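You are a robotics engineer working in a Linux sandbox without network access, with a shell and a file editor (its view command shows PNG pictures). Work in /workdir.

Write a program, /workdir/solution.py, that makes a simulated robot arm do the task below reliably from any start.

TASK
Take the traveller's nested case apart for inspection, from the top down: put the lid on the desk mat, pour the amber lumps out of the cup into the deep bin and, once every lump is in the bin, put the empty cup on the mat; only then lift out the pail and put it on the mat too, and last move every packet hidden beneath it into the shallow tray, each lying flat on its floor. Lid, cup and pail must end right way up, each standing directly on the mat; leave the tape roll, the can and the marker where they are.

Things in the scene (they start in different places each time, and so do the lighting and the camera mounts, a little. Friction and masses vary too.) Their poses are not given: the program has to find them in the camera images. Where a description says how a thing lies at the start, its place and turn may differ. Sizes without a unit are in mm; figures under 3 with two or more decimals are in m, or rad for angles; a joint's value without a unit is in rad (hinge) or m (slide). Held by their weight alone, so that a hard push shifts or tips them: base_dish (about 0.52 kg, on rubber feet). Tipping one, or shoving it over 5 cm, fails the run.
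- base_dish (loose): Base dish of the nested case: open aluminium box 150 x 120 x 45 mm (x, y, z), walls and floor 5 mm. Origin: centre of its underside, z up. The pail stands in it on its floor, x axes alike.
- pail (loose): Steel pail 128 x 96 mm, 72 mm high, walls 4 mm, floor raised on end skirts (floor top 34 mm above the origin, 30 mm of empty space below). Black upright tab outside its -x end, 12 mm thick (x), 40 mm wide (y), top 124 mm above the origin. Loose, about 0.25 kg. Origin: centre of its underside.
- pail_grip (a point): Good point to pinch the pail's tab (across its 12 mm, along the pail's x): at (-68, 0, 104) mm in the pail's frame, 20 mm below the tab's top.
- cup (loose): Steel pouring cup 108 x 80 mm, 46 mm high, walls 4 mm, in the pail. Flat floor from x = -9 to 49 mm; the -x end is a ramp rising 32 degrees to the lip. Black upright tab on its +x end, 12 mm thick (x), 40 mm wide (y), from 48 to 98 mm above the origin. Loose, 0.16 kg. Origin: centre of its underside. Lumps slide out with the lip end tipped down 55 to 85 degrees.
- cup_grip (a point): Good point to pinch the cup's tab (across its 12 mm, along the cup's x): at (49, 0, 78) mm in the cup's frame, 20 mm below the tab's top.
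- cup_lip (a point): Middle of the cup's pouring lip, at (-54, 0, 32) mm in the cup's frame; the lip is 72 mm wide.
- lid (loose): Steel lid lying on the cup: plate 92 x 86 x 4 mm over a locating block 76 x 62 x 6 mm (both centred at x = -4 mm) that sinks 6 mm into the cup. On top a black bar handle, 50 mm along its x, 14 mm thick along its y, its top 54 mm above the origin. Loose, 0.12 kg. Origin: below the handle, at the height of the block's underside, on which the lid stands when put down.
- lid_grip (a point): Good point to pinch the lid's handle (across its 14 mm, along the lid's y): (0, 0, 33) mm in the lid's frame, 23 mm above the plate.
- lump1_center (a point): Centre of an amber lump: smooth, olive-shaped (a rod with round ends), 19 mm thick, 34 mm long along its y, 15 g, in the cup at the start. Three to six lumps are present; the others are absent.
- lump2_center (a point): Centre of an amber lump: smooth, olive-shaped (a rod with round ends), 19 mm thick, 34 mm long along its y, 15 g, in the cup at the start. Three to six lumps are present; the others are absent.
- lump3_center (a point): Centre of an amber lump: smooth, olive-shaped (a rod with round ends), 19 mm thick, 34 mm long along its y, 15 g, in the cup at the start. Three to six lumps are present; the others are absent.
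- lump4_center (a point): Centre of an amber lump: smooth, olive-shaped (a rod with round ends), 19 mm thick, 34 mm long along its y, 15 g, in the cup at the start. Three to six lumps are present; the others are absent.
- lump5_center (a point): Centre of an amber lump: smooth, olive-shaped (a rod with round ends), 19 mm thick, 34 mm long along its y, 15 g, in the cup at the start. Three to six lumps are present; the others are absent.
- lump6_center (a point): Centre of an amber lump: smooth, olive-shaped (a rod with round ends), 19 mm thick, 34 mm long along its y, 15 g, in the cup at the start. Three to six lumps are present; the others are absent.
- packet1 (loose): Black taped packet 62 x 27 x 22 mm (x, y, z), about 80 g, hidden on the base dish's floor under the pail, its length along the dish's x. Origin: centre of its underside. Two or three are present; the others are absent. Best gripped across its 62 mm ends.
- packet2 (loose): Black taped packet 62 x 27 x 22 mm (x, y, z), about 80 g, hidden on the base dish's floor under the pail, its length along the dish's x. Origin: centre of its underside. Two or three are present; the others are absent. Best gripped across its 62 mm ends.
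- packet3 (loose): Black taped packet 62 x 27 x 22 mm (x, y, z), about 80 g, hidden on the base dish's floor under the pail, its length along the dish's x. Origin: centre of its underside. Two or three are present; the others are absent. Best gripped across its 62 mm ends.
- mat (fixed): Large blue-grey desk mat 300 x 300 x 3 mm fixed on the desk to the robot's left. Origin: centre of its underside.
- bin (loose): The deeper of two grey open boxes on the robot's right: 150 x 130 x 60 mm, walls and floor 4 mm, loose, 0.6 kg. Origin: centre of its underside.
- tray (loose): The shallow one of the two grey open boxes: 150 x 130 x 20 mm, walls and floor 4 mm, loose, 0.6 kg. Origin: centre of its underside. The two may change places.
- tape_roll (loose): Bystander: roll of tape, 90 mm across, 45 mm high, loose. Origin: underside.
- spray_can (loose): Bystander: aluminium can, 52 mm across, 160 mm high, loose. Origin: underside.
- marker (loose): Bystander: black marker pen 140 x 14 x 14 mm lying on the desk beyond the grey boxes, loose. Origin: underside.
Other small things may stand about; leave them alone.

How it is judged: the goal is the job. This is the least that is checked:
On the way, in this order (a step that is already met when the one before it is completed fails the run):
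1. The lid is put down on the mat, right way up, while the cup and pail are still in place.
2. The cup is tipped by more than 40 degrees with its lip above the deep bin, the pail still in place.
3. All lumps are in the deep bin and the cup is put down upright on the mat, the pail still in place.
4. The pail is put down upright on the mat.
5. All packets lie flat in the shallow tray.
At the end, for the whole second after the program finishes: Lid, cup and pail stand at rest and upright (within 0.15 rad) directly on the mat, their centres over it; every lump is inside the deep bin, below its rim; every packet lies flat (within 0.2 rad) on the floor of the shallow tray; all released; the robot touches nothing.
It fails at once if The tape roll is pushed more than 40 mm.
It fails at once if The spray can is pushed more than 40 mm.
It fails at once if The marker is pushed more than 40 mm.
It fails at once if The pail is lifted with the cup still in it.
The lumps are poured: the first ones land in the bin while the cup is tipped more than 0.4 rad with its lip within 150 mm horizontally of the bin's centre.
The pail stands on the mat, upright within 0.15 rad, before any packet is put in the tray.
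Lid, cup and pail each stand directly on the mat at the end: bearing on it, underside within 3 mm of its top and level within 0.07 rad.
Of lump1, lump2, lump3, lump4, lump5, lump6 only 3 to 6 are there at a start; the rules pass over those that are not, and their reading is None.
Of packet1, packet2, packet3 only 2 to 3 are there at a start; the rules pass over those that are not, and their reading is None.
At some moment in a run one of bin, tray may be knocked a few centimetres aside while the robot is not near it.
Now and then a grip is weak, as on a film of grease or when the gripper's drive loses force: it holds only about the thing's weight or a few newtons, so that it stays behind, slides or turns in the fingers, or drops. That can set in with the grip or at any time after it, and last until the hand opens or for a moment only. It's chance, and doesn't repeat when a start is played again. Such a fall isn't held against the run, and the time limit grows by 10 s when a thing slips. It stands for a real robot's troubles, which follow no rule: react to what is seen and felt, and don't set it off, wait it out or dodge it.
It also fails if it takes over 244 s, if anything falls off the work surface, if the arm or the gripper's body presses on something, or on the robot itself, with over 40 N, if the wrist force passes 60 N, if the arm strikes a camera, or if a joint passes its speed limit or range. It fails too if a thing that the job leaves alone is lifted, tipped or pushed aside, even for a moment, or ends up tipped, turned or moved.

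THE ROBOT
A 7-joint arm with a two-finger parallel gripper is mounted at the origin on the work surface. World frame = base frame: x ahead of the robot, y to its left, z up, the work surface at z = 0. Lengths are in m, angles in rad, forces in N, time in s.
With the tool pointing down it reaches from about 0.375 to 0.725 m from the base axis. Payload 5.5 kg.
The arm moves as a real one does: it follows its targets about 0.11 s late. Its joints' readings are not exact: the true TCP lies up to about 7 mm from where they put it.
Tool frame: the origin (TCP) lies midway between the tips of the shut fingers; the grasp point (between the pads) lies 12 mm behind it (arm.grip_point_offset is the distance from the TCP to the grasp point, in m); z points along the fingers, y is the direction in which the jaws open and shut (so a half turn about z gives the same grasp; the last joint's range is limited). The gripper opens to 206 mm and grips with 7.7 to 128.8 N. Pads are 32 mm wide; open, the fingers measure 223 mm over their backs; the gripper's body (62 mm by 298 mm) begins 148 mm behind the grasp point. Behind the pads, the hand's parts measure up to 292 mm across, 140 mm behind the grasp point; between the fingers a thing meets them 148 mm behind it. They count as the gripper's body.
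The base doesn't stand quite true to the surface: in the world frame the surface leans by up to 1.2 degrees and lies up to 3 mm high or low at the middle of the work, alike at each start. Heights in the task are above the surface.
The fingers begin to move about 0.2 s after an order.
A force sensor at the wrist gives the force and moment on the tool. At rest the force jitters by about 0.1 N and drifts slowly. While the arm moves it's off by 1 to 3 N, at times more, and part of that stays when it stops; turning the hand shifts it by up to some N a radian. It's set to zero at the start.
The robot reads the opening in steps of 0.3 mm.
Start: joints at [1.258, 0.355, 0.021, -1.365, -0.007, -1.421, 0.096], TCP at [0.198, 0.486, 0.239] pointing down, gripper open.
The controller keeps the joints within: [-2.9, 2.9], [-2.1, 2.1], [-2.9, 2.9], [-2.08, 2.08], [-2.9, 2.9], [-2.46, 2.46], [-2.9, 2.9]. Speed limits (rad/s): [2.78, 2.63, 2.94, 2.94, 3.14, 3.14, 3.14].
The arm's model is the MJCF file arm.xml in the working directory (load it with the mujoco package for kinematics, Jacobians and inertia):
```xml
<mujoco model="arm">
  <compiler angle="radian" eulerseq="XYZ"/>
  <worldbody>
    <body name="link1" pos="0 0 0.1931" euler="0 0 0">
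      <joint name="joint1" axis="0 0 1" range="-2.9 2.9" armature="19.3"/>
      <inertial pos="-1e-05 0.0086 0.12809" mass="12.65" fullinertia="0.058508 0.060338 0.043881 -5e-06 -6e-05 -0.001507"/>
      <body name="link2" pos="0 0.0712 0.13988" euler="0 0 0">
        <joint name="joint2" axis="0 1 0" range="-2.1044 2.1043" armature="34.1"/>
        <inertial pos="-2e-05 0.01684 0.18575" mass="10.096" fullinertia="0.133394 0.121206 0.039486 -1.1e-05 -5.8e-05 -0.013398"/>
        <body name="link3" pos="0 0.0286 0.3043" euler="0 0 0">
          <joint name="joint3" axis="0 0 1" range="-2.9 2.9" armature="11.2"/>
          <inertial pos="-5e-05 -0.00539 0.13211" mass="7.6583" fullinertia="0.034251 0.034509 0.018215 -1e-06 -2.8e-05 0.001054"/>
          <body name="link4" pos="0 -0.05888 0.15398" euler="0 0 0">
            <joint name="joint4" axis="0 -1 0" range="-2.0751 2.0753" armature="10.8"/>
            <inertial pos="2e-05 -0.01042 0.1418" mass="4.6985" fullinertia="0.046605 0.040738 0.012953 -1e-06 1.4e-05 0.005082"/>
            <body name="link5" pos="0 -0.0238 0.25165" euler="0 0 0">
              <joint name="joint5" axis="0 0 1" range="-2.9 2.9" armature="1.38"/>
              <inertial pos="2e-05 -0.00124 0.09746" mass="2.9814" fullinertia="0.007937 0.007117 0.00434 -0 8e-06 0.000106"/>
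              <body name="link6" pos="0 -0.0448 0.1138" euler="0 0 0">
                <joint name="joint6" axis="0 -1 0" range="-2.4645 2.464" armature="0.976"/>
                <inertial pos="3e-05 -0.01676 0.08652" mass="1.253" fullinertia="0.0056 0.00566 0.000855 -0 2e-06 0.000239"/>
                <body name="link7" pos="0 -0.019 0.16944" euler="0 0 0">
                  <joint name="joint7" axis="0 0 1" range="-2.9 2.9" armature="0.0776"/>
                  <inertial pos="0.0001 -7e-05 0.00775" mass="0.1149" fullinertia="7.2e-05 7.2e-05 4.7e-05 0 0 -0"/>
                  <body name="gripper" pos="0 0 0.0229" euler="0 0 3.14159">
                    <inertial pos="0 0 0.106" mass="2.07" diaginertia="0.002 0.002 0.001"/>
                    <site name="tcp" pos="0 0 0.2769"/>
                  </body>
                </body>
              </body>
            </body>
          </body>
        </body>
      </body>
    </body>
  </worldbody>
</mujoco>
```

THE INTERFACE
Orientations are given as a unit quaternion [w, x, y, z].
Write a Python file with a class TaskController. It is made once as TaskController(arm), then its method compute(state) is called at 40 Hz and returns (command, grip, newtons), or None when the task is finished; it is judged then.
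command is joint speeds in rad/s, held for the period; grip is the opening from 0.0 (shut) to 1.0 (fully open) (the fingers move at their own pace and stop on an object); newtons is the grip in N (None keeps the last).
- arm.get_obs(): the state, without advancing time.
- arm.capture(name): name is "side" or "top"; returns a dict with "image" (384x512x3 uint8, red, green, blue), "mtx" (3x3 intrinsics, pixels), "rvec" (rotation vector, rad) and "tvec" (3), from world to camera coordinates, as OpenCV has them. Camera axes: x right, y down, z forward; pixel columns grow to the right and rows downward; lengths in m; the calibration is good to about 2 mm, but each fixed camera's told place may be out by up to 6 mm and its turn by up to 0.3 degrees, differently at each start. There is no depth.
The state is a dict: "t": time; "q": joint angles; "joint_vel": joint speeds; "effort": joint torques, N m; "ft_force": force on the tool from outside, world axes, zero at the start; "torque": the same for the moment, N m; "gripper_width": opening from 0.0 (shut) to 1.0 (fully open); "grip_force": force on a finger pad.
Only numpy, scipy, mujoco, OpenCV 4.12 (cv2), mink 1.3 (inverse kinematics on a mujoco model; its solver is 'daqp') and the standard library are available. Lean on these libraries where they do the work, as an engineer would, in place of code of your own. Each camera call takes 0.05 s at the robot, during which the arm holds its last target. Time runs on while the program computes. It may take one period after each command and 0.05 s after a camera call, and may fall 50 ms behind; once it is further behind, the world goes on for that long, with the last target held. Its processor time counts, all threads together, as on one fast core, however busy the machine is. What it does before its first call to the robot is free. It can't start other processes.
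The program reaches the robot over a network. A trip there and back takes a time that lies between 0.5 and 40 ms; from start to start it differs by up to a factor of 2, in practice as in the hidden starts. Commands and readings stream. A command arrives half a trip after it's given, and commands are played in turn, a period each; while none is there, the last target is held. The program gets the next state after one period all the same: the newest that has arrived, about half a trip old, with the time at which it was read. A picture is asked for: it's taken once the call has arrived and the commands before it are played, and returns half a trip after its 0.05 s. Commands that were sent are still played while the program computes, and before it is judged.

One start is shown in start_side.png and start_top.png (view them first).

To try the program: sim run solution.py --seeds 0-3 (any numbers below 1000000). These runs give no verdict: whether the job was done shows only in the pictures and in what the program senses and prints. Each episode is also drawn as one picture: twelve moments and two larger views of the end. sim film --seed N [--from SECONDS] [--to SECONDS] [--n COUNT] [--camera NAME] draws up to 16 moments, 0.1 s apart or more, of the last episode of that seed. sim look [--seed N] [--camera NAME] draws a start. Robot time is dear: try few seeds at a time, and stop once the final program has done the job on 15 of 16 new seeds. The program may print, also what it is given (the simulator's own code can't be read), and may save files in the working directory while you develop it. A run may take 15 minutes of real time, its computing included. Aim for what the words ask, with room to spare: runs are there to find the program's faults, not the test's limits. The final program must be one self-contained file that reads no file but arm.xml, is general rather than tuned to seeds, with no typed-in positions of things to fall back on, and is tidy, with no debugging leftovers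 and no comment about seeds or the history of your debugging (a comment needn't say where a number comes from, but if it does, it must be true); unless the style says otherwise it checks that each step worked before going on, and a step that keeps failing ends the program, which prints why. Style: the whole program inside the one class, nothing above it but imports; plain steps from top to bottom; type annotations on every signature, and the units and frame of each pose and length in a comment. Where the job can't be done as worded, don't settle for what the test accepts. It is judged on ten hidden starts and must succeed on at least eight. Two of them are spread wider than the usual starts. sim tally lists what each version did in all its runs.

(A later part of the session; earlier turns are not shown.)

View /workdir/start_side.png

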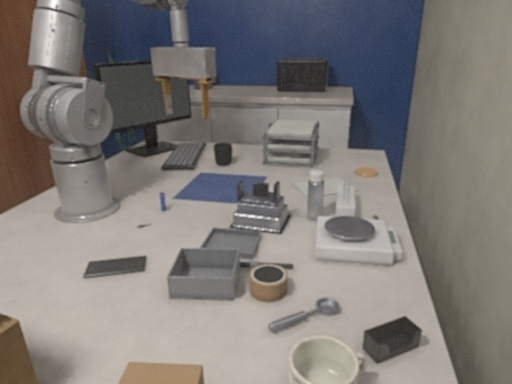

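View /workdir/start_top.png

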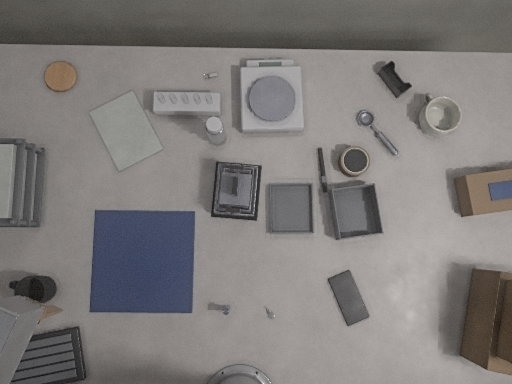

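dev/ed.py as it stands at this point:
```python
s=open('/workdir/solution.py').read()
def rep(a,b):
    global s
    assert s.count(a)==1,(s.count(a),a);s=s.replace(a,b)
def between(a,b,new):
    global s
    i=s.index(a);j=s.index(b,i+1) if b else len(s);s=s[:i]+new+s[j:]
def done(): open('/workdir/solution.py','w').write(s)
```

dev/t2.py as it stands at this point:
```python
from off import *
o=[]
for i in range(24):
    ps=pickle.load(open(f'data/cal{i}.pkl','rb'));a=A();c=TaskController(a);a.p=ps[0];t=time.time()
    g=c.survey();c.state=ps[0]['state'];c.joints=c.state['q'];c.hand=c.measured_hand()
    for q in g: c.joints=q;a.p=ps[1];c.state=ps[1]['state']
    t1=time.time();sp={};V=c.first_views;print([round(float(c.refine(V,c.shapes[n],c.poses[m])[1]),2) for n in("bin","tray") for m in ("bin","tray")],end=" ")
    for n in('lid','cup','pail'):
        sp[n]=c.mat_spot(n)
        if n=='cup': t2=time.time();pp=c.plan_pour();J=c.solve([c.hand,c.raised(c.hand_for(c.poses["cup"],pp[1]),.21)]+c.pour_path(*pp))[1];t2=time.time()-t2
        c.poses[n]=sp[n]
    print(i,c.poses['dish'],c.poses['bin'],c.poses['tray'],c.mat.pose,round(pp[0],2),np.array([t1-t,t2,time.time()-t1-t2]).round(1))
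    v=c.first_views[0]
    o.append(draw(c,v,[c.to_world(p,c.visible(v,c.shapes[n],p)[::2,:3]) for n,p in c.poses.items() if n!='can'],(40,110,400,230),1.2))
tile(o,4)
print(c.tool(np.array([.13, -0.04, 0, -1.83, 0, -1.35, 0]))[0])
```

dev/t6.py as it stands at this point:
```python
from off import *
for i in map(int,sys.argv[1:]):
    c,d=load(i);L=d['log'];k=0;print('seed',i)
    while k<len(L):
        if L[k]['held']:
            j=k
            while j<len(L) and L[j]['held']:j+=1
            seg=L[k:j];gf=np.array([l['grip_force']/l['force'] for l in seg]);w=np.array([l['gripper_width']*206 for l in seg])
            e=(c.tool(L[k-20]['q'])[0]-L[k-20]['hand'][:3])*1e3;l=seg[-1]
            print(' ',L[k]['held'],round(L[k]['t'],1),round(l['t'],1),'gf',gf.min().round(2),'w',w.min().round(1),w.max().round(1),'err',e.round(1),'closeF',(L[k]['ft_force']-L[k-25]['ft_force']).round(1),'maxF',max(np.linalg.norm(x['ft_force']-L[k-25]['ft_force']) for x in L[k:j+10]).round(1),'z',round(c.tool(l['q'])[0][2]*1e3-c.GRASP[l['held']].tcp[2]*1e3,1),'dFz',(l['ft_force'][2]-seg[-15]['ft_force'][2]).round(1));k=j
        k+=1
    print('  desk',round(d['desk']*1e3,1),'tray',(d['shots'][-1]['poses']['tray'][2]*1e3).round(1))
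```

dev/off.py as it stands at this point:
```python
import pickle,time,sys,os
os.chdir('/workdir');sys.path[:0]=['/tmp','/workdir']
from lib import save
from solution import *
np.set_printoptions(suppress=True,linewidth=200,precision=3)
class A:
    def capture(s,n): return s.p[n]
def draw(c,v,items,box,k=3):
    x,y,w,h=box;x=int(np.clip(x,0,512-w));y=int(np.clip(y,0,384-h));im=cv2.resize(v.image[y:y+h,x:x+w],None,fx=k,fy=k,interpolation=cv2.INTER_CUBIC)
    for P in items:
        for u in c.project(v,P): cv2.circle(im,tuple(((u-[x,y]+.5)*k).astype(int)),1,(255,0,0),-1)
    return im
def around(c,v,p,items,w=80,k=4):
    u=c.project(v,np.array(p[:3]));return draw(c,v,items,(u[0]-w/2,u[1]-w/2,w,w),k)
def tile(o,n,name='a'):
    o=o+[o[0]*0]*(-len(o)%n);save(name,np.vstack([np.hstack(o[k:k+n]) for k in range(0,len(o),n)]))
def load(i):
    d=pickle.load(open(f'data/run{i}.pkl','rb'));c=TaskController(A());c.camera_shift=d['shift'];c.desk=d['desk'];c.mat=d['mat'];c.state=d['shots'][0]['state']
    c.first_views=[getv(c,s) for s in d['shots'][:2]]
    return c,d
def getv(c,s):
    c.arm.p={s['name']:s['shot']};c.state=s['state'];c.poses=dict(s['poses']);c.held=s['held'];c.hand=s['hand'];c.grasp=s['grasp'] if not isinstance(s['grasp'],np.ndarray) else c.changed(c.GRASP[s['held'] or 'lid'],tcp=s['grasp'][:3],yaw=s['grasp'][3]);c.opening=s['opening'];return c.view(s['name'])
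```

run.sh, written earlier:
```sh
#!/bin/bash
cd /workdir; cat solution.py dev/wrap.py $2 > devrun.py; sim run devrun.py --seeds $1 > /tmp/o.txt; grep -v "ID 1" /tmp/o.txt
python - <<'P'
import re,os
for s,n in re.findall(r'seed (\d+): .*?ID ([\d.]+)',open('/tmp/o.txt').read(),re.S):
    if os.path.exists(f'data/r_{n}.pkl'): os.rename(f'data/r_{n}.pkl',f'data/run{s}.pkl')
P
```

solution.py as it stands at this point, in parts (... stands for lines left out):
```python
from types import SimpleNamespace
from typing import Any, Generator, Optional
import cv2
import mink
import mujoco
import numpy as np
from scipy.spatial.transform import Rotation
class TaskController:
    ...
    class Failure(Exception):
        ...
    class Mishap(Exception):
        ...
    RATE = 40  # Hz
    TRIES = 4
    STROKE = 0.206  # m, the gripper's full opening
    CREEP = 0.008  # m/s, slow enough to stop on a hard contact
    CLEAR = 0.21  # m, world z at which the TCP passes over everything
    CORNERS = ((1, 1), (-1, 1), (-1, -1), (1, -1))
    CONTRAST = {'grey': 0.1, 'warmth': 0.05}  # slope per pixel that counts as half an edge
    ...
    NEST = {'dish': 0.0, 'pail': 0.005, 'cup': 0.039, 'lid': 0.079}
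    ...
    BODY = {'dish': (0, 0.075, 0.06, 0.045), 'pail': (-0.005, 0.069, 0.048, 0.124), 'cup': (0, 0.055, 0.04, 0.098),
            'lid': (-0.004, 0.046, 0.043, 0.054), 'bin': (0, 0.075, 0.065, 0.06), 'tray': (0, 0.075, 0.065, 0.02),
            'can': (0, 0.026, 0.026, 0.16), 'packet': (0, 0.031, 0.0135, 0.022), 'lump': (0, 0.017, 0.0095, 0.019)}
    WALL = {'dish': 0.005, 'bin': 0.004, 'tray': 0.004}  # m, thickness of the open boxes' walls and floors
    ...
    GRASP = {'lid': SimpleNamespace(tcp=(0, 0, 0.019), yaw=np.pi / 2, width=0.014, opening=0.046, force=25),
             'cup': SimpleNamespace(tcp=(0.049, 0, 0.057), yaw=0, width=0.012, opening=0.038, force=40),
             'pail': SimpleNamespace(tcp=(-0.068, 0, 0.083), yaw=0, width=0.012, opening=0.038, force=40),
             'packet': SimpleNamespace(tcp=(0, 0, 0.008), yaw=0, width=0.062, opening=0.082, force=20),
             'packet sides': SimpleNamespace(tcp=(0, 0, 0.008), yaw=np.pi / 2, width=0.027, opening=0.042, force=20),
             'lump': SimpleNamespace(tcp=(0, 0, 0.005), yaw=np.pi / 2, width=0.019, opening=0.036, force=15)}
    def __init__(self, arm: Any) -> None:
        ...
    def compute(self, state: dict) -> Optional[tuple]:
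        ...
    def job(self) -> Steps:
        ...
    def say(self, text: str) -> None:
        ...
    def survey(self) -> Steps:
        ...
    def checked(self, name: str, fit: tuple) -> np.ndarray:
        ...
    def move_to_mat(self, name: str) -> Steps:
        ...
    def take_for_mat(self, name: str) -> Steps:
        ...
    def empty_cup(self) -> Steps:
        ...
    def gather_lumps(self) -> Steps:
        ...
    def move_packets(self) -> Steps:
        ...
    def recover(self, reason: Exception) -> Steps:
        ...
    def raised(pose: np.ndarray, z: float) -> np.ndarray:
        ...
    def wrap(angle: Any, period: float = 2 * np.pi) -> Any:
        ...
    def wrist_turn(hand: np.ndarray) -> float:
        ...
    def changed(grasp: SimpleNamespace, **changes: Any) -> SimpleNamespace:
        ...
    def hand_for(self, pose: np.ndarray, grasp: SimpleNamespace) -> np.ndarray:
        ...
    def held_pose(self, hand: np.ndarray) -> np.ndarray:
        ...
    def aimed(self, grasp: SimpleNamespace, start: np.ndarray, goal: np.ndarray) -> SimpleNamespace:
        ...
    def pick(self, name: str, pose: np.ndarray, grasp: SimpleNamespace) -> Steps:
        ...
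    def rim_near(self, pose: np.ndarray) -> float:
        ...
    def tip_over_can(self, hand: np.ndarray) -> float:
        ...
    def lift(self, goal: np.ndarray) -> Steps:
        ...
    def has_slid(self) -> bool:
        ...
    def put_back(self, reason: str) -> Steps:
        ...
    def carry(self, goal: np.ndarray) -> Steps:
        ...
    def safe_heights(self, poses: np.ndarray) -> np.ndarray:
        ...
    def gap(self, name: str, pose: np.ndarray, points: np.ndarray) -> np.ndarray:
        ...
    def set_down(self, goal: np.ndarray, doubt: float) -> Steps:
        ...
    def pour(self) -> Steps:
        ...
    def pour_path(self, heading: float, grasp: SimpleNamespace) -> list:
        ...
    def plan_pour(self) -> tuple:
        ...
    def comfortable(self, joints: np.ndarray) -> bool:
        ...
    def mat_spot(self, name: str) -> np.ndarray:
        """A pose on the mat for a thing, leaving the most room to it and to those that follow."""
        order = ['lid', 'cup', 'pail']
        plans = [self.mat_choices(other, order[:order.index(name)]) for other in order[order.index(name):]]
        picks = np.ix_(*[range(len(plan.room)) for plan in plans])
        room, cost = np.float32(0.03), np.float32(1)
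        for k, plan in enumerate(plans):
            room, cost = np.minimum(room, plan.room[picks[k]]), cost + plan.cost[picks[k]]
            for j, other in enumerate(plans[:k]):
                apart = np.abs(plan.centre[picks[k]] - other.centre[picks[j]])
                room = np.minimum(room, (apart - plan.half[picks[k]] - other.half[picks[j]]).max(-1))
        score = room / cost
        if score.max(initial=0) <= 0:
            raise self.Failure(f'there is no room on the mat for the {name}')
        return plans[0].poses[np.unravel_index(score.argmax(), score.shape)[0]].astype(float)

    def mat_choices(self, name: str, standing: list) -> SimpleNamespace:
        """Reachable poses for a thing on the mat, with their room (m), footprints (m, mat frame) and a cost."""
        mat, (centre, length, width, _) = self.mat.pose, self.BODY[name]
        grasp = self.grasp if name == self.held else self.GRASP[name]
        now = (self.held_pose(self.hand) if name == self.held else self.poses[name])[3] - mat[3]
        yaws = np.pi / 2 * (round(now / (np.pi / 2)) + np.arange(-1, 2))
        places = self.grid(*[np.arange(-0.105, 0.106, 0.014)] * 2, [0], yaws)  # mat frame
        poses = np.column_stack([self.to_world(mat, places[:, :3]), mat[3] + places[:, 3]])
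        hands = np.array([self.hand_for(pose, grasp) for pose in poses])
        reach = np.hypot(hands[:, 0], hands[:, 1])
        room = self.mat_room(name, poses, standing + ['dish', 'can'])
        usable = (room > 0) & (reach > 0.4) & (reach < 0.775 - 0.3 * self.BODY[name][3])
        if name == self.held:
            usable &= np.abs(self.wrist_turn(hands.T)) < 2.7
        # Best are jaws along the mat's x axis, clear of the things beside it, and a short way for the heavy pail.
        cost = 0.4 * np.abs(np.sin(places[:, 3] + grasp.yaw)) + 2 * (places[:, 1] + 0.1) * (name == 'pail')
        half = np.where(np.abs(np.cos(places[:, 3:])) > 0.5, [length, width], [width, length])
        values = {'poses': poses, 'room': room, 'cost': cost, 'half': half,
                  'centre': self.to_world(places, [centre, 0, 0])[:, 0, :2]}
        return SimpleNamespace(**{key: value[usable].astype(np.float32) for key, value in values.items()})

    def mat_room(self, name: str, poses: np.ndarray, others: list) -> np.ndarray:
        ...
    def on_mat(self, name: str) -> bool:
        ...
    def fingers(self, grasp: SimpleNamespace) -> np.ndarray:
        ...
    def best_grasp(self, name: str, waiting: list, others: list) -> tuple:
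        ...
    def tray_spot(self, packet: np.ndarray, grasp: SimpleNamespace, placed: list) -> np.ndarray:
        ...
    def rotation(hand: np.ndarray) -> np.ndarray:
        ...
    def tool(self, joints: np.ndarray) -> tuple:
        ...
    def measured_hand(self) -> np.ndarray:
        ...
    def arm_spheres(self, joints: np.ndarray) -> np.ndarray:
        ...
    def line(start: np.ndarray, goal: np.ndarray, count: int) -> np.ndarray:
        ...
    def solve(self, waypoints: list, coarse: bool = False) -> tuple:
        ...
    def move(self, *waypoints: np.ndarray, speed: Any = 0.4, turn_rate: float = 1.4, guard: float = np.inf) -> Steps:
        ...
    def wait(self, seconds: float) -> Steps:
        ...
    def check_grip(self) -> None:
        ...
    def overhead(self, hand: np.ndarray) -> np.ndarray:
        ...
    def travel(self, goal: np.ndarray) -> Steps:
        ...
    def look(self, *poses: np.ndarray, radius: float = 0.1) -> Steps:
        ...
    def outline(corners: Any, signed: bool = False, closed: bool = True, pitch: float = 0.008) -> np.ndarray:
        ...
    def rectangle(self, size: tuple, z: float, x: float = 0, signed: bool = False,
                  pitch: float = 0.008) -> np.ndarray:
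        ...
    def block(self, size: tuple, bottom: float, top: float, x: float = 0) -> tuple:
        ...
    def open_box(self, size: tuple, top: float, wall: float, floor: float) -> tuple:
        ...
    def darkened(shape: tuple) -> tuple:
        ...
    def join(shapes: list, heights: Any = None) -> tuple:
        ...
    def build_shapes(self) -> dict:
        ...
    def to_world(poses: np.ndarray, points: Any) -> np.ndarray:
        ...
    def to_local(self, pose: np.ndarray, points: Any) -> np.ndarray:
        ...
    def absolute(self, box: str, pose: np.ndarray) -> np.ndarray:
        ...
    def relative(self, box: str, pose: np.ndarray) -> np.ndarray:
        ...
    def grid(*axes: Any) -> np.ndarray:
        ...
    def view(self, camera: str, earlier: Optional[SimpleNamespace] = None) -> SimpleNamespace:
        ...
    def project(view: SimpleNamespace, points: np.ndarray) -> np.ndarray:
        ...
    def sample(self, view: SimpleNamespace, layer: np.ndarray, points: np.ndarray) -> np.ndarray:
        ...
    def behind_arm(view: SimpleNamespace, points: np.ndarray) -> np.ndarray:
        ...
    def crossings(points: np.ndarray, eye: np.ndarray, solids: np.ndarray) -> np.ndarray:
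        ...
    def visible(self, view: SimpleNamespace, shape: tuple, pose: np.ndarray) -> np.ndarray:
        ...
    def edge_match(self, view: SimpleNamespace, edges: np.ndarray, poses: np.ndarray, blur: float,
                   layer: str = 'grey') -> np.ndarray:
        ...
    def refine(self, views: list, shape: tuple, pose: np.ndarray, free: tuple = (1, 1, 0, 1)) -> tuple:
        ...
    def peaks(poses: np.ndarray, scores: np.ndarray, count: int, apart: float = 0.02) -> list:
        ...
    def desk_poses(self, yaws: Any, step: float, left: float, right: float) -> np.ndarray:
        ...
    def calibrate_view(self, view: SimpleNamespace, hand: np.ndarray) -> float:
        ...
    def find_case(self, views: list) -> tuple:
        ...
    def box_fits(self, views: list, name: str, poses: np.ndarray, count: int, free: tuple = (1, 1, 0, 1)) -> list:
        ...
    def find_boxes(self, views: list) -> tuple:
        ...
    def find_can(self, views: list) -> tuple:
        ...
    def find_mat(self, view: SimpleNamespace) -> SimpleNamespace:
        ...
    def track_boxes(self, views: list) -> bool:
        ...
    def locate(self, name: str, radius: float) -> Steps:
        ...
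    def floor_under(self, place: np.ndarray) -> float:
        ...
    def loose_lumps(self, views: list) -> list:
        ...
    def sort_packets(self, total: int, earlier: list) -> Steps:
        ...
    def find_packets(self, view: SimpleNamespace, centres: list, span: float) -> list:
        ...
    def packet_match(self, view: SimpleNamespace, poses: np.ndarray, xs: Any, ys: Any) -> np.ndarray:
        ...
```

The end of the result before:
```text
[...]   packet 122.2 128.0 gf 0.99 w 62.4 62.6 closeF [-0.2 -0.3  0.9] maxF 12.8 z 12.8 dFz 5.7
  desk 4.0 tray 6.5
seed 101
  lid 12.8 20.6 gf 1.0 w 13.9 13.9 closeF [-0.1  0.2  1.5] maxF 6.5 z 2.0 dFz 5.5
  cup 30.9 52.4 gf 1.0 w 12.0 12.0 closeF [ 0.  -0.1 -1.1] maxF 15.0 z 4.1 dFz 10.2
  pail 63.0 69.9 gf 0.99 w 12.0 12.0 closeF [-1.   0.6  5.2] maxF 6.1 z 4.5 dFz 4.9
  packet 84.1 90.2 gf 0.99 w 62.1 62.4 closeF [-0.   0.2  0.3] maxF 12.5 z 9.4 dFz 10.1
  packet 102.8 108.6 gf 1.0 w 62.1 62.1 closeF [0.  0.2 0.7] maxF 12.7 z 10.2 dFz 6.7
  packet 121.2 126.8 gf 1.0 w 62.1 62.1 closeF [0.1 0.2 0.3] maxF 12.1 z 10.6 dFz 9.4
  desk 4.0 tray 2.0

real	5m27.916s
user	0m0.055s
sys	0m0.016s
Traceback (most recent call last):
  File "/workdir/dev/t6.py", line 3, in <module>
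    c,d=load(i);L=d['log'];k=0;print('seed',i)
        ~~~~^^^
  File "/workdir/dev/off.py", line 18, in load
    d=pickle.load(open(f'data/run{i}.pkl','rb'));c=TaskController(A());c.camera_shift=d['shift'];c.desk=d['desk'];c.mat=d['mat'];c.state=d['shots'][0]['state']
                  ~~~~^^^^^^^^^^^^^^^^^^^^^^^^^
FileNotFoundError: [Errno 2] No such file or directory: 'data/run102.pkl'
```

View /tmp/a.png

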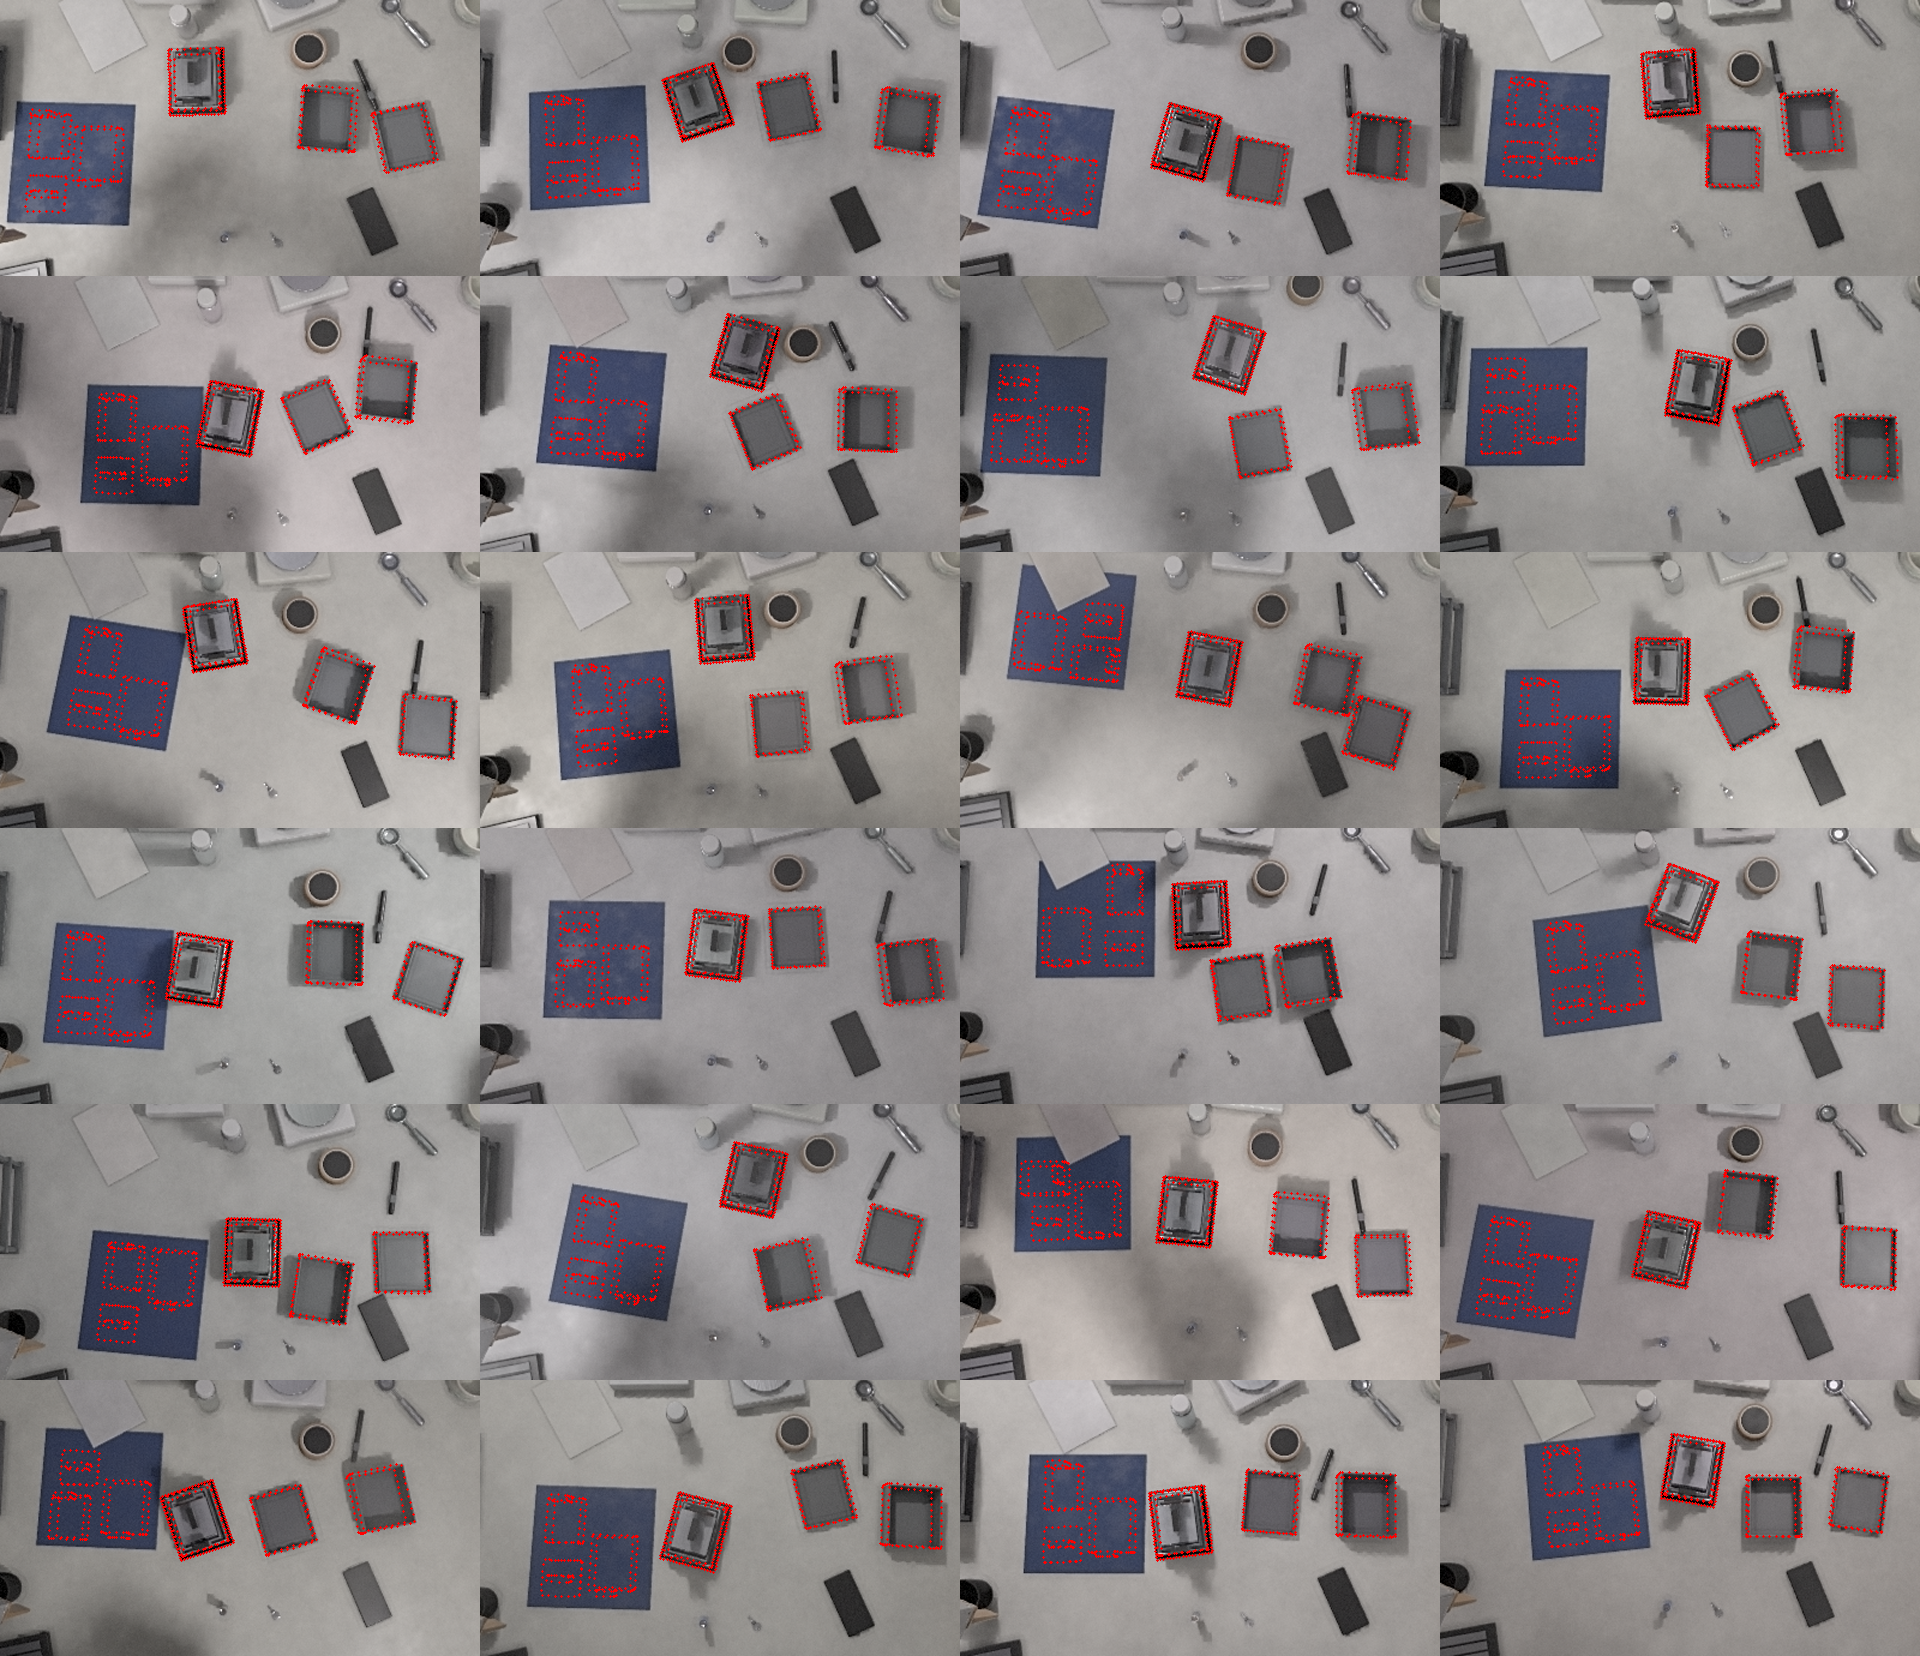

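```bash
cd /workdir/data; mv run101.pkl run102.pkl; mv run103.pkl run104.pkl; cd ../dev; sed -i "s/r'seed (\\\\d+): \.\*?ID/r'seed (\\\\d+): (?:(?!seed).)*?ID/" run.sh; grep findall run.sh; python - <<'E'
from ed import *
between("        plans = [self.mat_choices","    def mat_choices(",'''        first, *later = [self.mat_choices(other, order[:order.index(name)]) for other in order[order.index(name):]]
        picks = np.ix_(*[range(len(plan.room)) for plan in later])  # every combination of the later things' choices
        room, cost = np.float32(0.03), np.float32(1)
        for plan, pick in zip(later, picks):
            room, cost = np.minimum(room, plan.room[pick]), cost + plan.cost[pick]
        if len(later) == 2:
            room = np.minimum(room, self.spacing(*later))
        spacings = [self.spacing(first, plan) for plan in later]
        best, spot = 0, None
        for k in np.argsort(first.cost):
            if min(first.room[k], 0.03) / (1 + first.cost[k]) > best:
                left = np.minimum(room, first.room[k])
                for spacing, pick in zip(spacings, picks):
                    left = np.minimum(left, spacing[k][pick])
                score = np.max(left / (cost + first.cost[k]), initial=0)
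                if score > best:
                    best, spot = score, first.poses[k].astype(float)
        if spot is None:
            raise self.Failure(f'there is no room on the mat for the {name}')
        return spot

    @staticmethod
    def spacing(one: SimpleNamespace, other: SimpleNamespace) -> np.ndarray:
        """The gap (m) between two things' footprints for every pair of their choices on the mat."""
        return (np.abs(one.centre[:, None] - other.centre) - one.half[:, None] - other.half).max(2)

''')
done()
E
echo "import resource;print('MB',resource.getrusage(0).ru_maxrss/1e3)" >> t2.py; OMP_NUM_THREADS=1 python t2.py | rev | cut -c-18 | rev | tr '\n' ' ';python t6.py 104 105 106 107 | sed 's/err.*closeF/closeF/'; python - <<'E'
from off import *
c,d=load(100);print([(round(l['t'],2),round(l['grip_force'],1),round(l['gripper_width']*206,1),float(l['hand'][4].round(2))) for l in d['log'] if l['held']=='cup' and l['grip_force']<.9*l['force']][::3])
o=[]
for i in (100,102,104,105,106,107):
    c,d=load(i);s=[s for s in d['shots'] if s['name']=='top'][-1];o.append(draw(c,getv(c,s),[],(40,110,400,230),2.3))
tile(o,2)
E
```

View /tmp/a.png

```text
for s,n in re.findall(r'seed (\d+): (?:(?!seed).)*?ID ([\d.]+)',open('/tmp/o.txt').read(),re.S):
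seed 104
  lid 14.5 22.4 gf 1.0 w 13.9 13.9 closeF [-0.1 -0.   0.1] maxF 8.6 z 6.3 dFz 5.7
  cup 33.5 53.6 gf 1.0 w 12.0 12.0 closeF [ 0.  -0.3  0.6] maxF 14.9 z 8.3 dFz 12.2
  pail 64.0 70.8 gf 0.99 w 12.0 12.0 closeF [-0.9  0.3  4.2] maxF 7.0 z 10.3 dFz 4.2
  packet 84.6 89.8 gf 1.0 w 62.1 62.1 closeF [-0.  -0.  -0.5] maxF 8.0 z 12.9 dFz 6.0
  packet 102.5 107.6 gf 1.0 w 62.1 62.1 closeF [-0.2  0.  -0.5] maxF 14.1 z 13.8 dFz 11.3
  packet 120.2 125.3 gf 1.0 w 62.1 62.1 closeF [-0.2 -0.1 -0.4] maxF 16.5 z 14.6 dFz 10.0
  desk 8.0 tray 5.0
[(30.65, 20.9, 12.0, 0.0), (30.73, 20.9, 12.0, 0.0), (30.8, 20.9, 12.0, 0.0), (30.88, 20.9, 12.0, 0.0), (30.95, 20.9, 12.0, 0.0), (31.02, 20.9, 12.0, 0.0)]
bash: rev: command not found
bash: rev: command not found
Exception ignored on flushing sys.stdout:
BrokenPipeError: [Errno 32] Broken pipe
Traceback (most recent call last):
  File "/workdir/dev/t6.py", line 3, in <module>
    c,d=load(i);L=d['log'];k=0;print('seed',i)
        ~~~~^^^
  File "/workdir/dev/off.py", line 18, in load
    d=pickle.load(open(f'data/run{i}.pkl','rb'));c=TaskController(A());c.camera_shift=d['shift'];c.desk=d['desk'];c.mat=d['mat'];c.state=d['shots'][0]['state']
                  ~~~~^^^^^^^^^^^^^^^^^^^^^^^^^
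FileNotFoundError: [Errno 2] No such file or directory: 'data/run105.pkl'
Traceback (most recent call last):
  File "<stdin>", line 5, in <module>
  File "/workdir/dev/off.py", line 18, in load
    d=pickle.load(open(f'data/run{i}.pkl','rb'));c=TaskController(A());c.camera_shift=d['shift'];c.desk=d['desk'];c.mat=d['mat'];c.state=d['shots'][0]['state']
                  ~~~~^^^^^^^^^^^^^^^^^^^^^^^^^
FileNotFoundError: [Errno 2] No such file or directory: 'data/run105.pkl'
```

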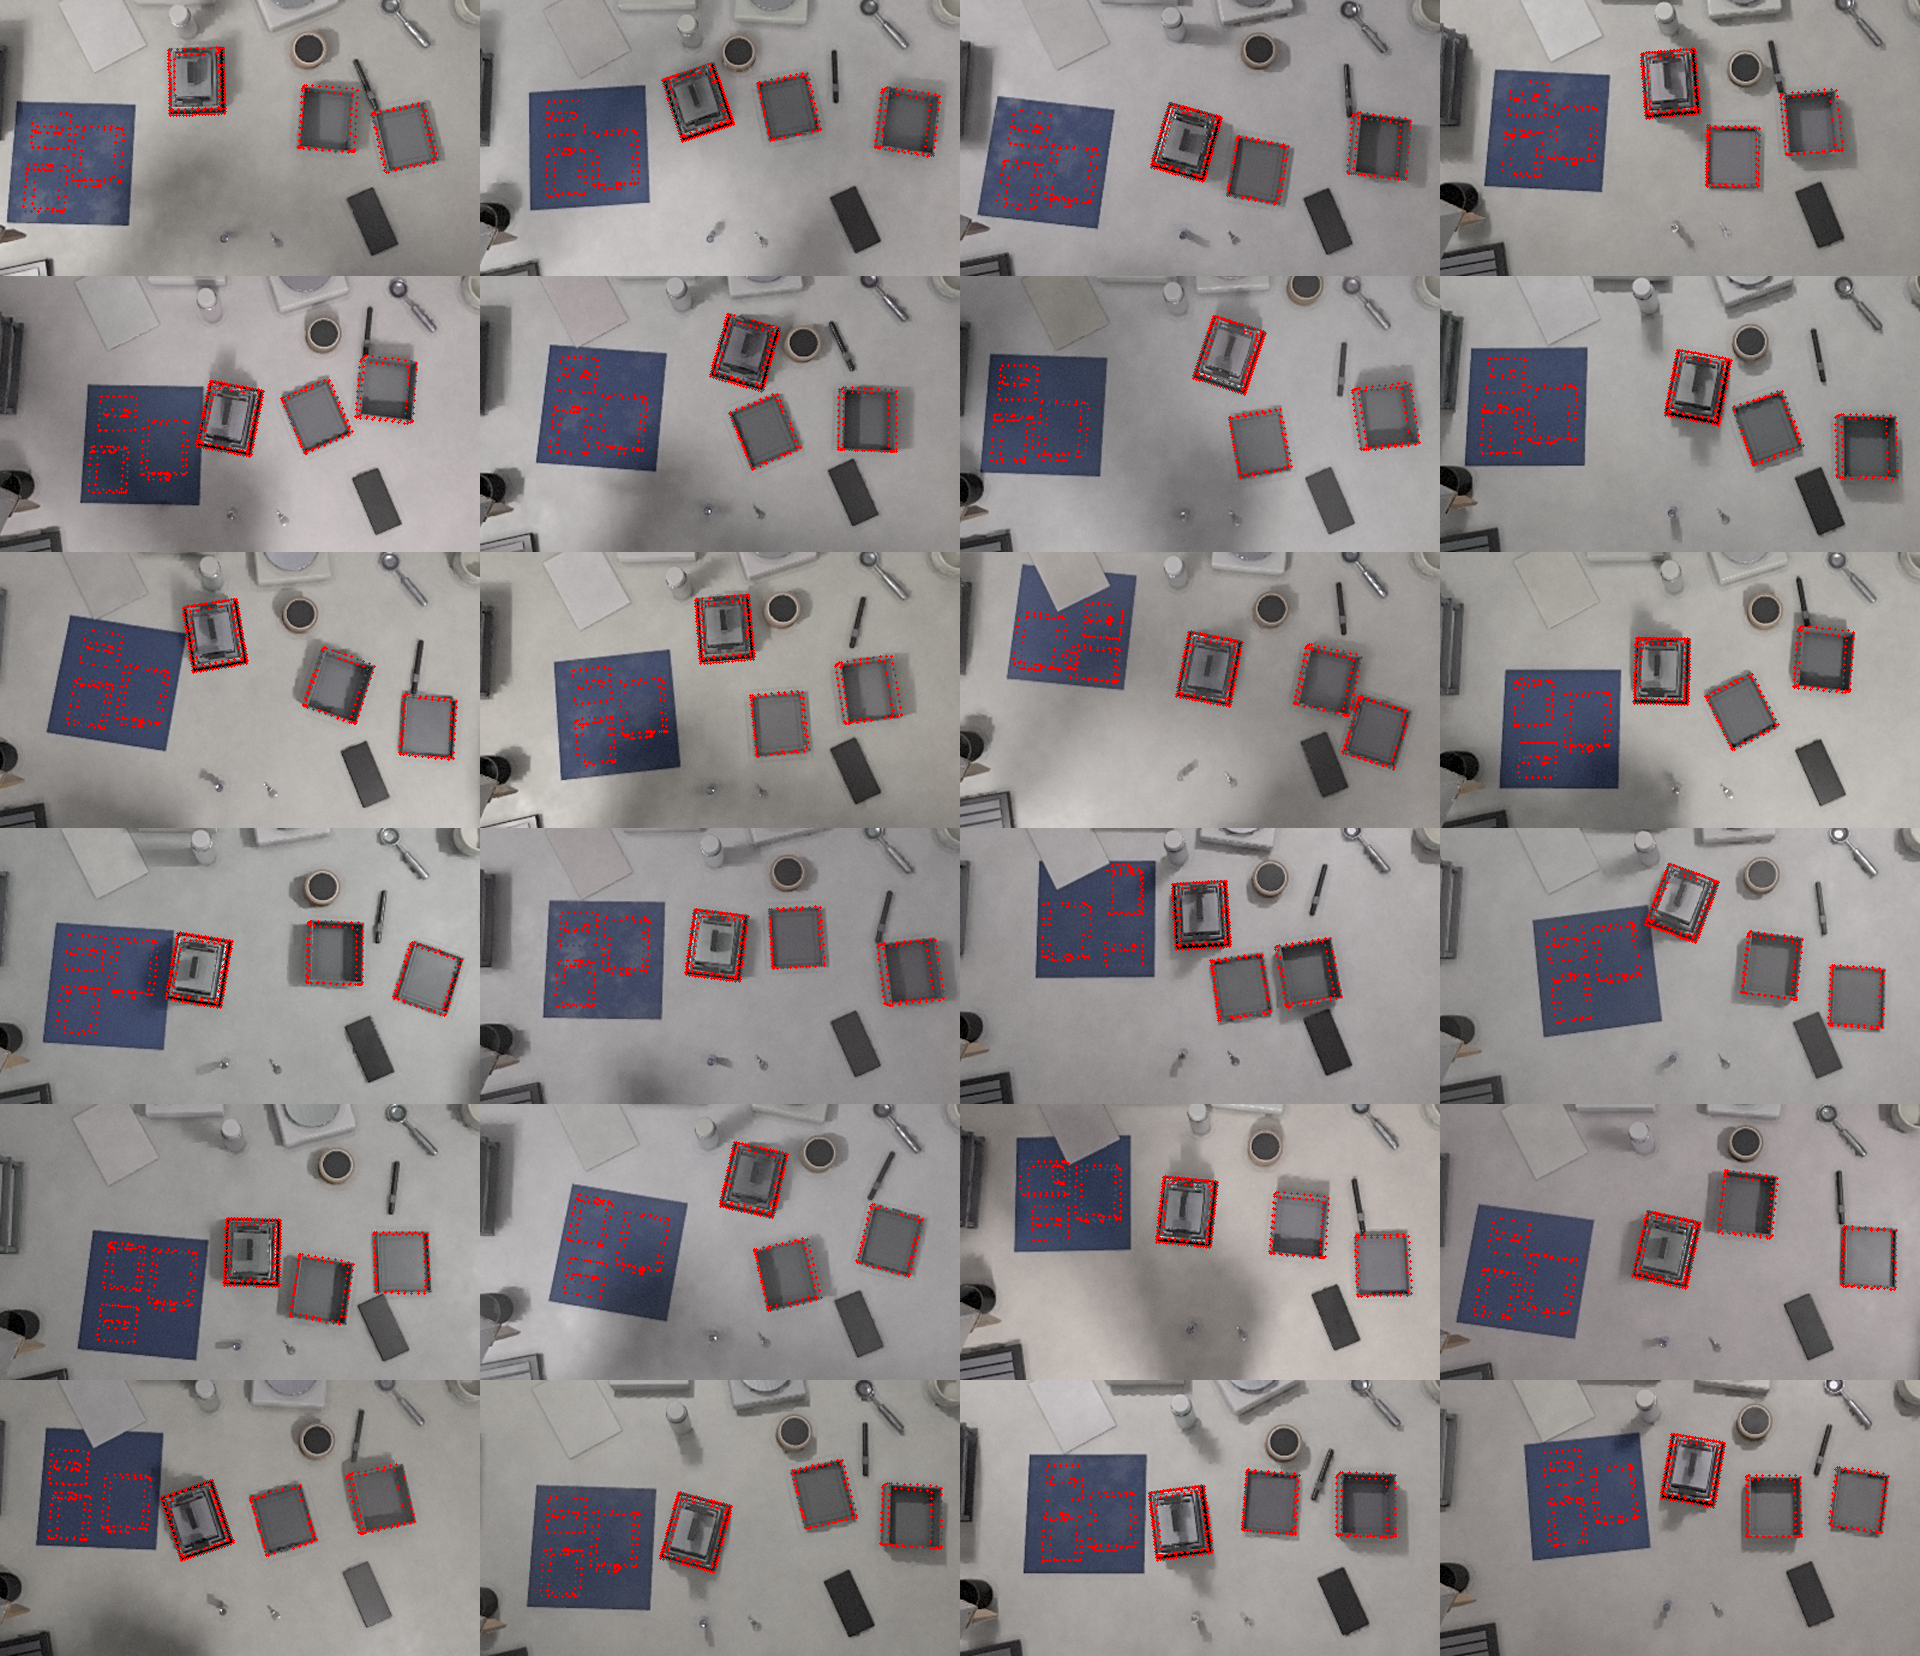

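```bash
cd /workdir/dev; ls -la ../data | grep -v cal | head -30; du -sh ..;  OMP_NUM_THREADS=1 python t2.py | tail -3; cat > drop.py <<'E'

Rec=TaskController
class TaskController(Rec):
    """Dev only: lets go of things on purpose."""
    def __init__(s,arm):
        super().__init__(arm);r=np.random.default_rng()
        s.plan=PLAN(r);s.since=None;s.until=-1
    def carry(s,goal):
        s.since=s.state['t'];yield from super().carry(goal);s.since=None
    def recover(s,reason):
        s.since=None;yield from super().recover(reason)
    def compute(s,state):
        r=super().compute(state)
        if r and s.held in s.plan and s.plan[s.held] and s.since and state['t']-s.since>s.plan[s.held][0]:
            print('INJECT',s.held,round(state['t'],1),s.held_pose(s.measured_hand()).round(3));s.plan[s.held].pop(0);s.until=state['t']+.2;s.since=None
        if r and state['t']<s.until: return r[0],(s.grasp.width+.004)/.206,r[2]
        return r
E
cat drop.py > d1.py; echo "PLAN=lambda r:{'lid':[r.uniform(0.1,1.3)],'packet':[r.uniform(.2,1.2),r.uniform(.2,1.2)]}" >> d1.py
cat drop.py > d2.py; echo "PLAN=lambda r:{'pail':[r.uniform(0.1,1.1)],'cup':[r.uniform(.1,1.3)]}" >> d2.py
./run.sh 101,103,108,109 dev/d1.py;  ./run.sh 110-113 dev/d2.py
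```

```text
total 314640
drwxr-xr-x 2 agent agent     4096 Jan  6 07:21 .
drwxr-xr-x 5 agent agent     4096 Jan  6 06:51 ..
-rw-r--r-- 1 agent agent 16697049 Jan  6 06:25 ex.pkl
-rw-r--r-- 1 agent agent 16697049 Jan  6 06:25 ex_1799216742.pkl
-rw-r--r-- 1 agent agent 12210429 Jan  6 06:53 run0.pkl
-rw-r--r-- 1 agent agent 12852939 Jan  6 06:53 run1.pkl
-rw-r--r-- 1 agent agent 24600339 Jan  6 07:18 run100.pkl
-rw-r--r-- 1 agent agent 24573061 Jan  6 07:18 run102.pkl
-rw-r--r-- 1 agent agent 24504399 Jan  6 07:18 run104.pkl
-rw-r--r-- 1 agent agent 23474049 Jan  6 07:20 run106.pkl
-rw-r--r-- 1 agent agent 20701963 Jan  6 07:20 run107.pkl
-rw-r--r-- 1 agent agent 22840399 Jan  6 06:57 run2.pkl
-rw-r--r-- 1 agent agent 21389784 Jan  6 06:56 run3.pkl
-rw-r--r-- 1 agent agent 22689387 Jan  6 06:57 run4.pkl
-rw-r--r-- 1 agent agent 22200672 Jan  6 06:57 run5.pkl
371M	..
[0.36, 0.2, 0.27, 0.47] 23 [ 0.613 -0.014  0.008 -0.148] [ 0.521 -0.217  0.006  0.008] [ 0.543 -0.44   0.007 -0.136] [0.542 0.257 0.011 0.128] 0.6 [3.  0.1 0.4]
[ 0.342 -0.002  0.242]
MB 670.096
seed 101: ran (118.52 s, 6.35 s of it while the program computed)
  peaks (forces smoothed over 0.04 s; joint_speed as a share of its limit): {'wrist_N': 13.39, 'joint_speed': 0.51}
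  printed:
    INJECT lid 13.1 [ 0.469  0.122  0.155 -0.844]
      13.7 s  the lid slipped out; looking again
      17.6 s  the lid stands on the mat
      27.1 s  the bin has been knocked 45 mm aside
      28.1 s  the tray has been knocked 111 mm aside
      39.1 s  the tray has been knocked 111 mm aside
      49.5 s  the lumps are in the bin and the cup stands on the mat
      64.5 s  the pail stands on the mat
      65.5 s  0 of 3 packets lie in the tray
    INJECT packet 77.2 [ 0.503 -0.116  0.066 -1.112]
      77.7 s  the packet slipped out; looking again
      81.1 s  1 of 3 packets lie in the tray
    INJECT packet 93.6 [ 0.516 -0.138  0.066 -1.24 ]
      94.4 s  the packet slipped out; looking again
      97.9 s  2 of 3 packets lie in the tray
     116.7 s  3 of 3 packets lie in the tray
     116.7 s  done
seed 103: ran (141.63 s, 8.96 s of it while the program computed)
  peaks (forces smoothed over 0.04 s; joint_speed as a share of its limit): {'wrist_N': 15.11, 'joint_speed': 0.57}
  printed:
    INJECT lid 13.2 [ 0.465  0.18   0.159 -0.246]
      13.7 s  the lid slipped out; looking again
      17.3 s  the lid stands on the mat
      26.7 s  the tray has been knocked 41 mm aside
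      47.8 s  the lumps are in the bin and the cup stands on the mat
      65.7 s  the pail stands on the mat
      66.6 s  0 of 3 packets lie in the tray
    INJECT packet 78.7 [ 0.512 -0.085  0.083  0.849]
      79.2 s  the packet slipped out; looking again
      82.6 s  0 of 3 packets lie in the tray
    INJECT packet 94.9 [0.505 0.036 0.082 0.561]
      95.4 s  the packet slipped out; looking again
      98.8 s  0 of 3 packets lie in the tray
     118.1 s  1 of 3 packets lie in the tray
     139.0 s  2 of 3 packets lie in the tray
    Stopped at 139.0 s: a packet is nowhere to be seen
seed 108: ran (157.37 s, 8.45 s of it while the program computed)
  peaks (forces smoothed over 0.04 s; joint_speed as a share of its limit): {'wrist_N': 16.59, 'joint_speed': 0.57}
  printed:
    INJECT lid 12.9 [ 0.626  0.087  0.164 -0.651]
      13.5 s  the lid slipped out; looking again
      37.6 s  the lid stands on the mat
      57.1 s  the bin has been knocked 35 mm aside
      67.5 s  the lumps are in the bin and the cup stands on the mat
      84.1 s  the pail stands on the mat
      85.1 s  0 of 2 packets lie in the tray
    INJECT packet 96.3 [ 0.627 -0.073  0.086 -0.288]
      96.8 s  the packet slipped out; looking again
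     100.6 s  0 of 2 packets lie in the tray
    INJECT packet 113.3 [ 0.534 -0.272  0.086 -0.968]
     113.8 s  the packet slipped out; looking again
     117.3 s  0 of 2 packets lie in the tray
     139.2 s  1 of 2 packets lie in the tray
     155.7 s  2 of 2 packets lie in the tray
     155.7 s  done
seed 109: stopped at 20.51 s: the force at the wrist passed 60 N (20.51 s, 4.33 s of it while the program computed)
  peaks (forces smoothed over 0.04 s; joint_speed as a share of its limit): {'wrist_N': 64.82, 'joint_speed': 0.53}
  printed:
    INJECT lid 12.8 [ 0.638  0.021  0.158 -0.059]
      13.3 s  the lid slipped out; looking again
      20.5 s  the fingers met something on the way to the lid; looking again
seed 101 drawn, picture: /workdir/pics/film_69_101.png
seed 103 drawn, picture: /workdir/pics/film_69_103.png
seed 108 drawn, picture: /workdir/pics/film_69_108.png
seed 109 drawn, picture: /workdir/pics/film_69_109.png
4 run
seed 110: stopped at 84.12 s: the force at the wrist passed 60 N (84.12 s, 5.31 s of it while the program computed)
  peaks (forces smoothed over 0.04 s; joint_speed as a share of its limit): {'wrist_N': 67.73, 'joint_speed': 0.51}
  printed:
      11.8 s  the lid slipped out; looking again
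      33.2 s  the lid stands on the mat
    INJECT cup 41.6 [ 0.591 -0.072  0.15   0.397]
      42.2 s  the cup slipped out; looking again
      46.6 s  the tray has been knocked 23 mm aside
      46.6 s  1 spilled
      50.0 s  the fingers met something on the way to the lump; looking again
      53.9 s  1 spilled
      57.0 s  the fingers met something on the way to the lump; looking again
      60.9 s  1 spilled
      64.0 s  the fingers met something on the way to the lump; looking again
      68.0 s  1 spilled
      71.1 s  the fingers met something on the way to the lump; looking again
      75.0 s  1 spilled
      78.2 s  the fingers met something on the way to the lump; looking again
      82.1 s  2 spilled
seed 111: ran (38.78 s, 3.76 s of it while the program computed)
  peaks (forces smoothed over 0.04 s; joint_speed as a share of its limit): {'wrist_N': 7.74, 'joint_speed': 0.51}
  printed:
      23.4 s  the lid stands on the mat
    INJECT cup 31.7 [ 0.509 -0.147  0.152 -0.115]
      32.2 s  the cup slipped out; looking again
      37.0 s  the bin has been knocked 71 mm aside
      37.0 s  2 spilled
    Stopped at 37.0 s: cannot reach [ 0.77  -0.408  0.052 -2.769  0.     0.   ]
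seed 112: ran (111.17 s, 5.58 s of it while the program computed)
  peaks (forces smoothed over 0.04 s; joint_speed as a share of its limit): {'wrist_N': 59.77, 'joint_speed': 0.51}
  printed:
      22.6 s  the lid stands on the mat
    INJECT cup 31.8 [ 0.545 -0.125  0.147  0.212]
      32.4 s  the cup slipped out; looking again
      36.9 s  2 spilled
      53.8 s  the bin has been knocked 53 mm aside
      53.8 s  1 spilled
      56.5 s  the fingers met something on the way to the lump; looking again
      60.2 s  1 spilled
      62.9 s  the fingers met something on the way to the lump; looking again
      66.5 s  1 spilled
      69.2 s  the fingers met something on the way to the lump; looking again
      72.9 s  1 spilled
      75.5 s  the fingers met something on the way to the lump; looking again
      79.3 s  1 spilled
      82.0 s  the fingers met something on the way to the lump; looking again
      85.8 s  1 spilled
      88.5 s  the fingers met something on the way to the lump; looking again
      92.1 s  1 spilled
      94.9 s  the fingers met something on the way to the lump; looking again
      98.5 s  1 spilled
     101.2 s  the fingers met something on the way to the lump; looking again
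     104.9 s  1 spilled
     107.6 s  the fingers met something on the way to the lump; looking again
    Stopped at 109.8 s: cannot get the spilled lumps into the bin
seed 113: ran (37.79 s, 3.73 s of it while the program computed)
  peaks (forces smoothed over 0.04 s; joint_speed as a share of its limit): {'wrist_N': 7.26, 'joint_speed': 0.51}
  printed:
      23.9 s  the lid stands on the mat
    INJECT cup 32.3 [ 0.59  -0.092  0.152  0.201]
      32.8 s  the cup slipped out; looking again
    Stopped at 35.8 s: cannot find the cup
seed 110 drawn, picture: /workdir/pics/film_73_110.png
seed 111 drawn, picture: /workdir/pics/film_73_111.png
seed 112 drawn, picture: /workdir/pics/film_73_112.png
seed 113 drawn, picture: /workdir/pics/film_73_113.png
4 run
```

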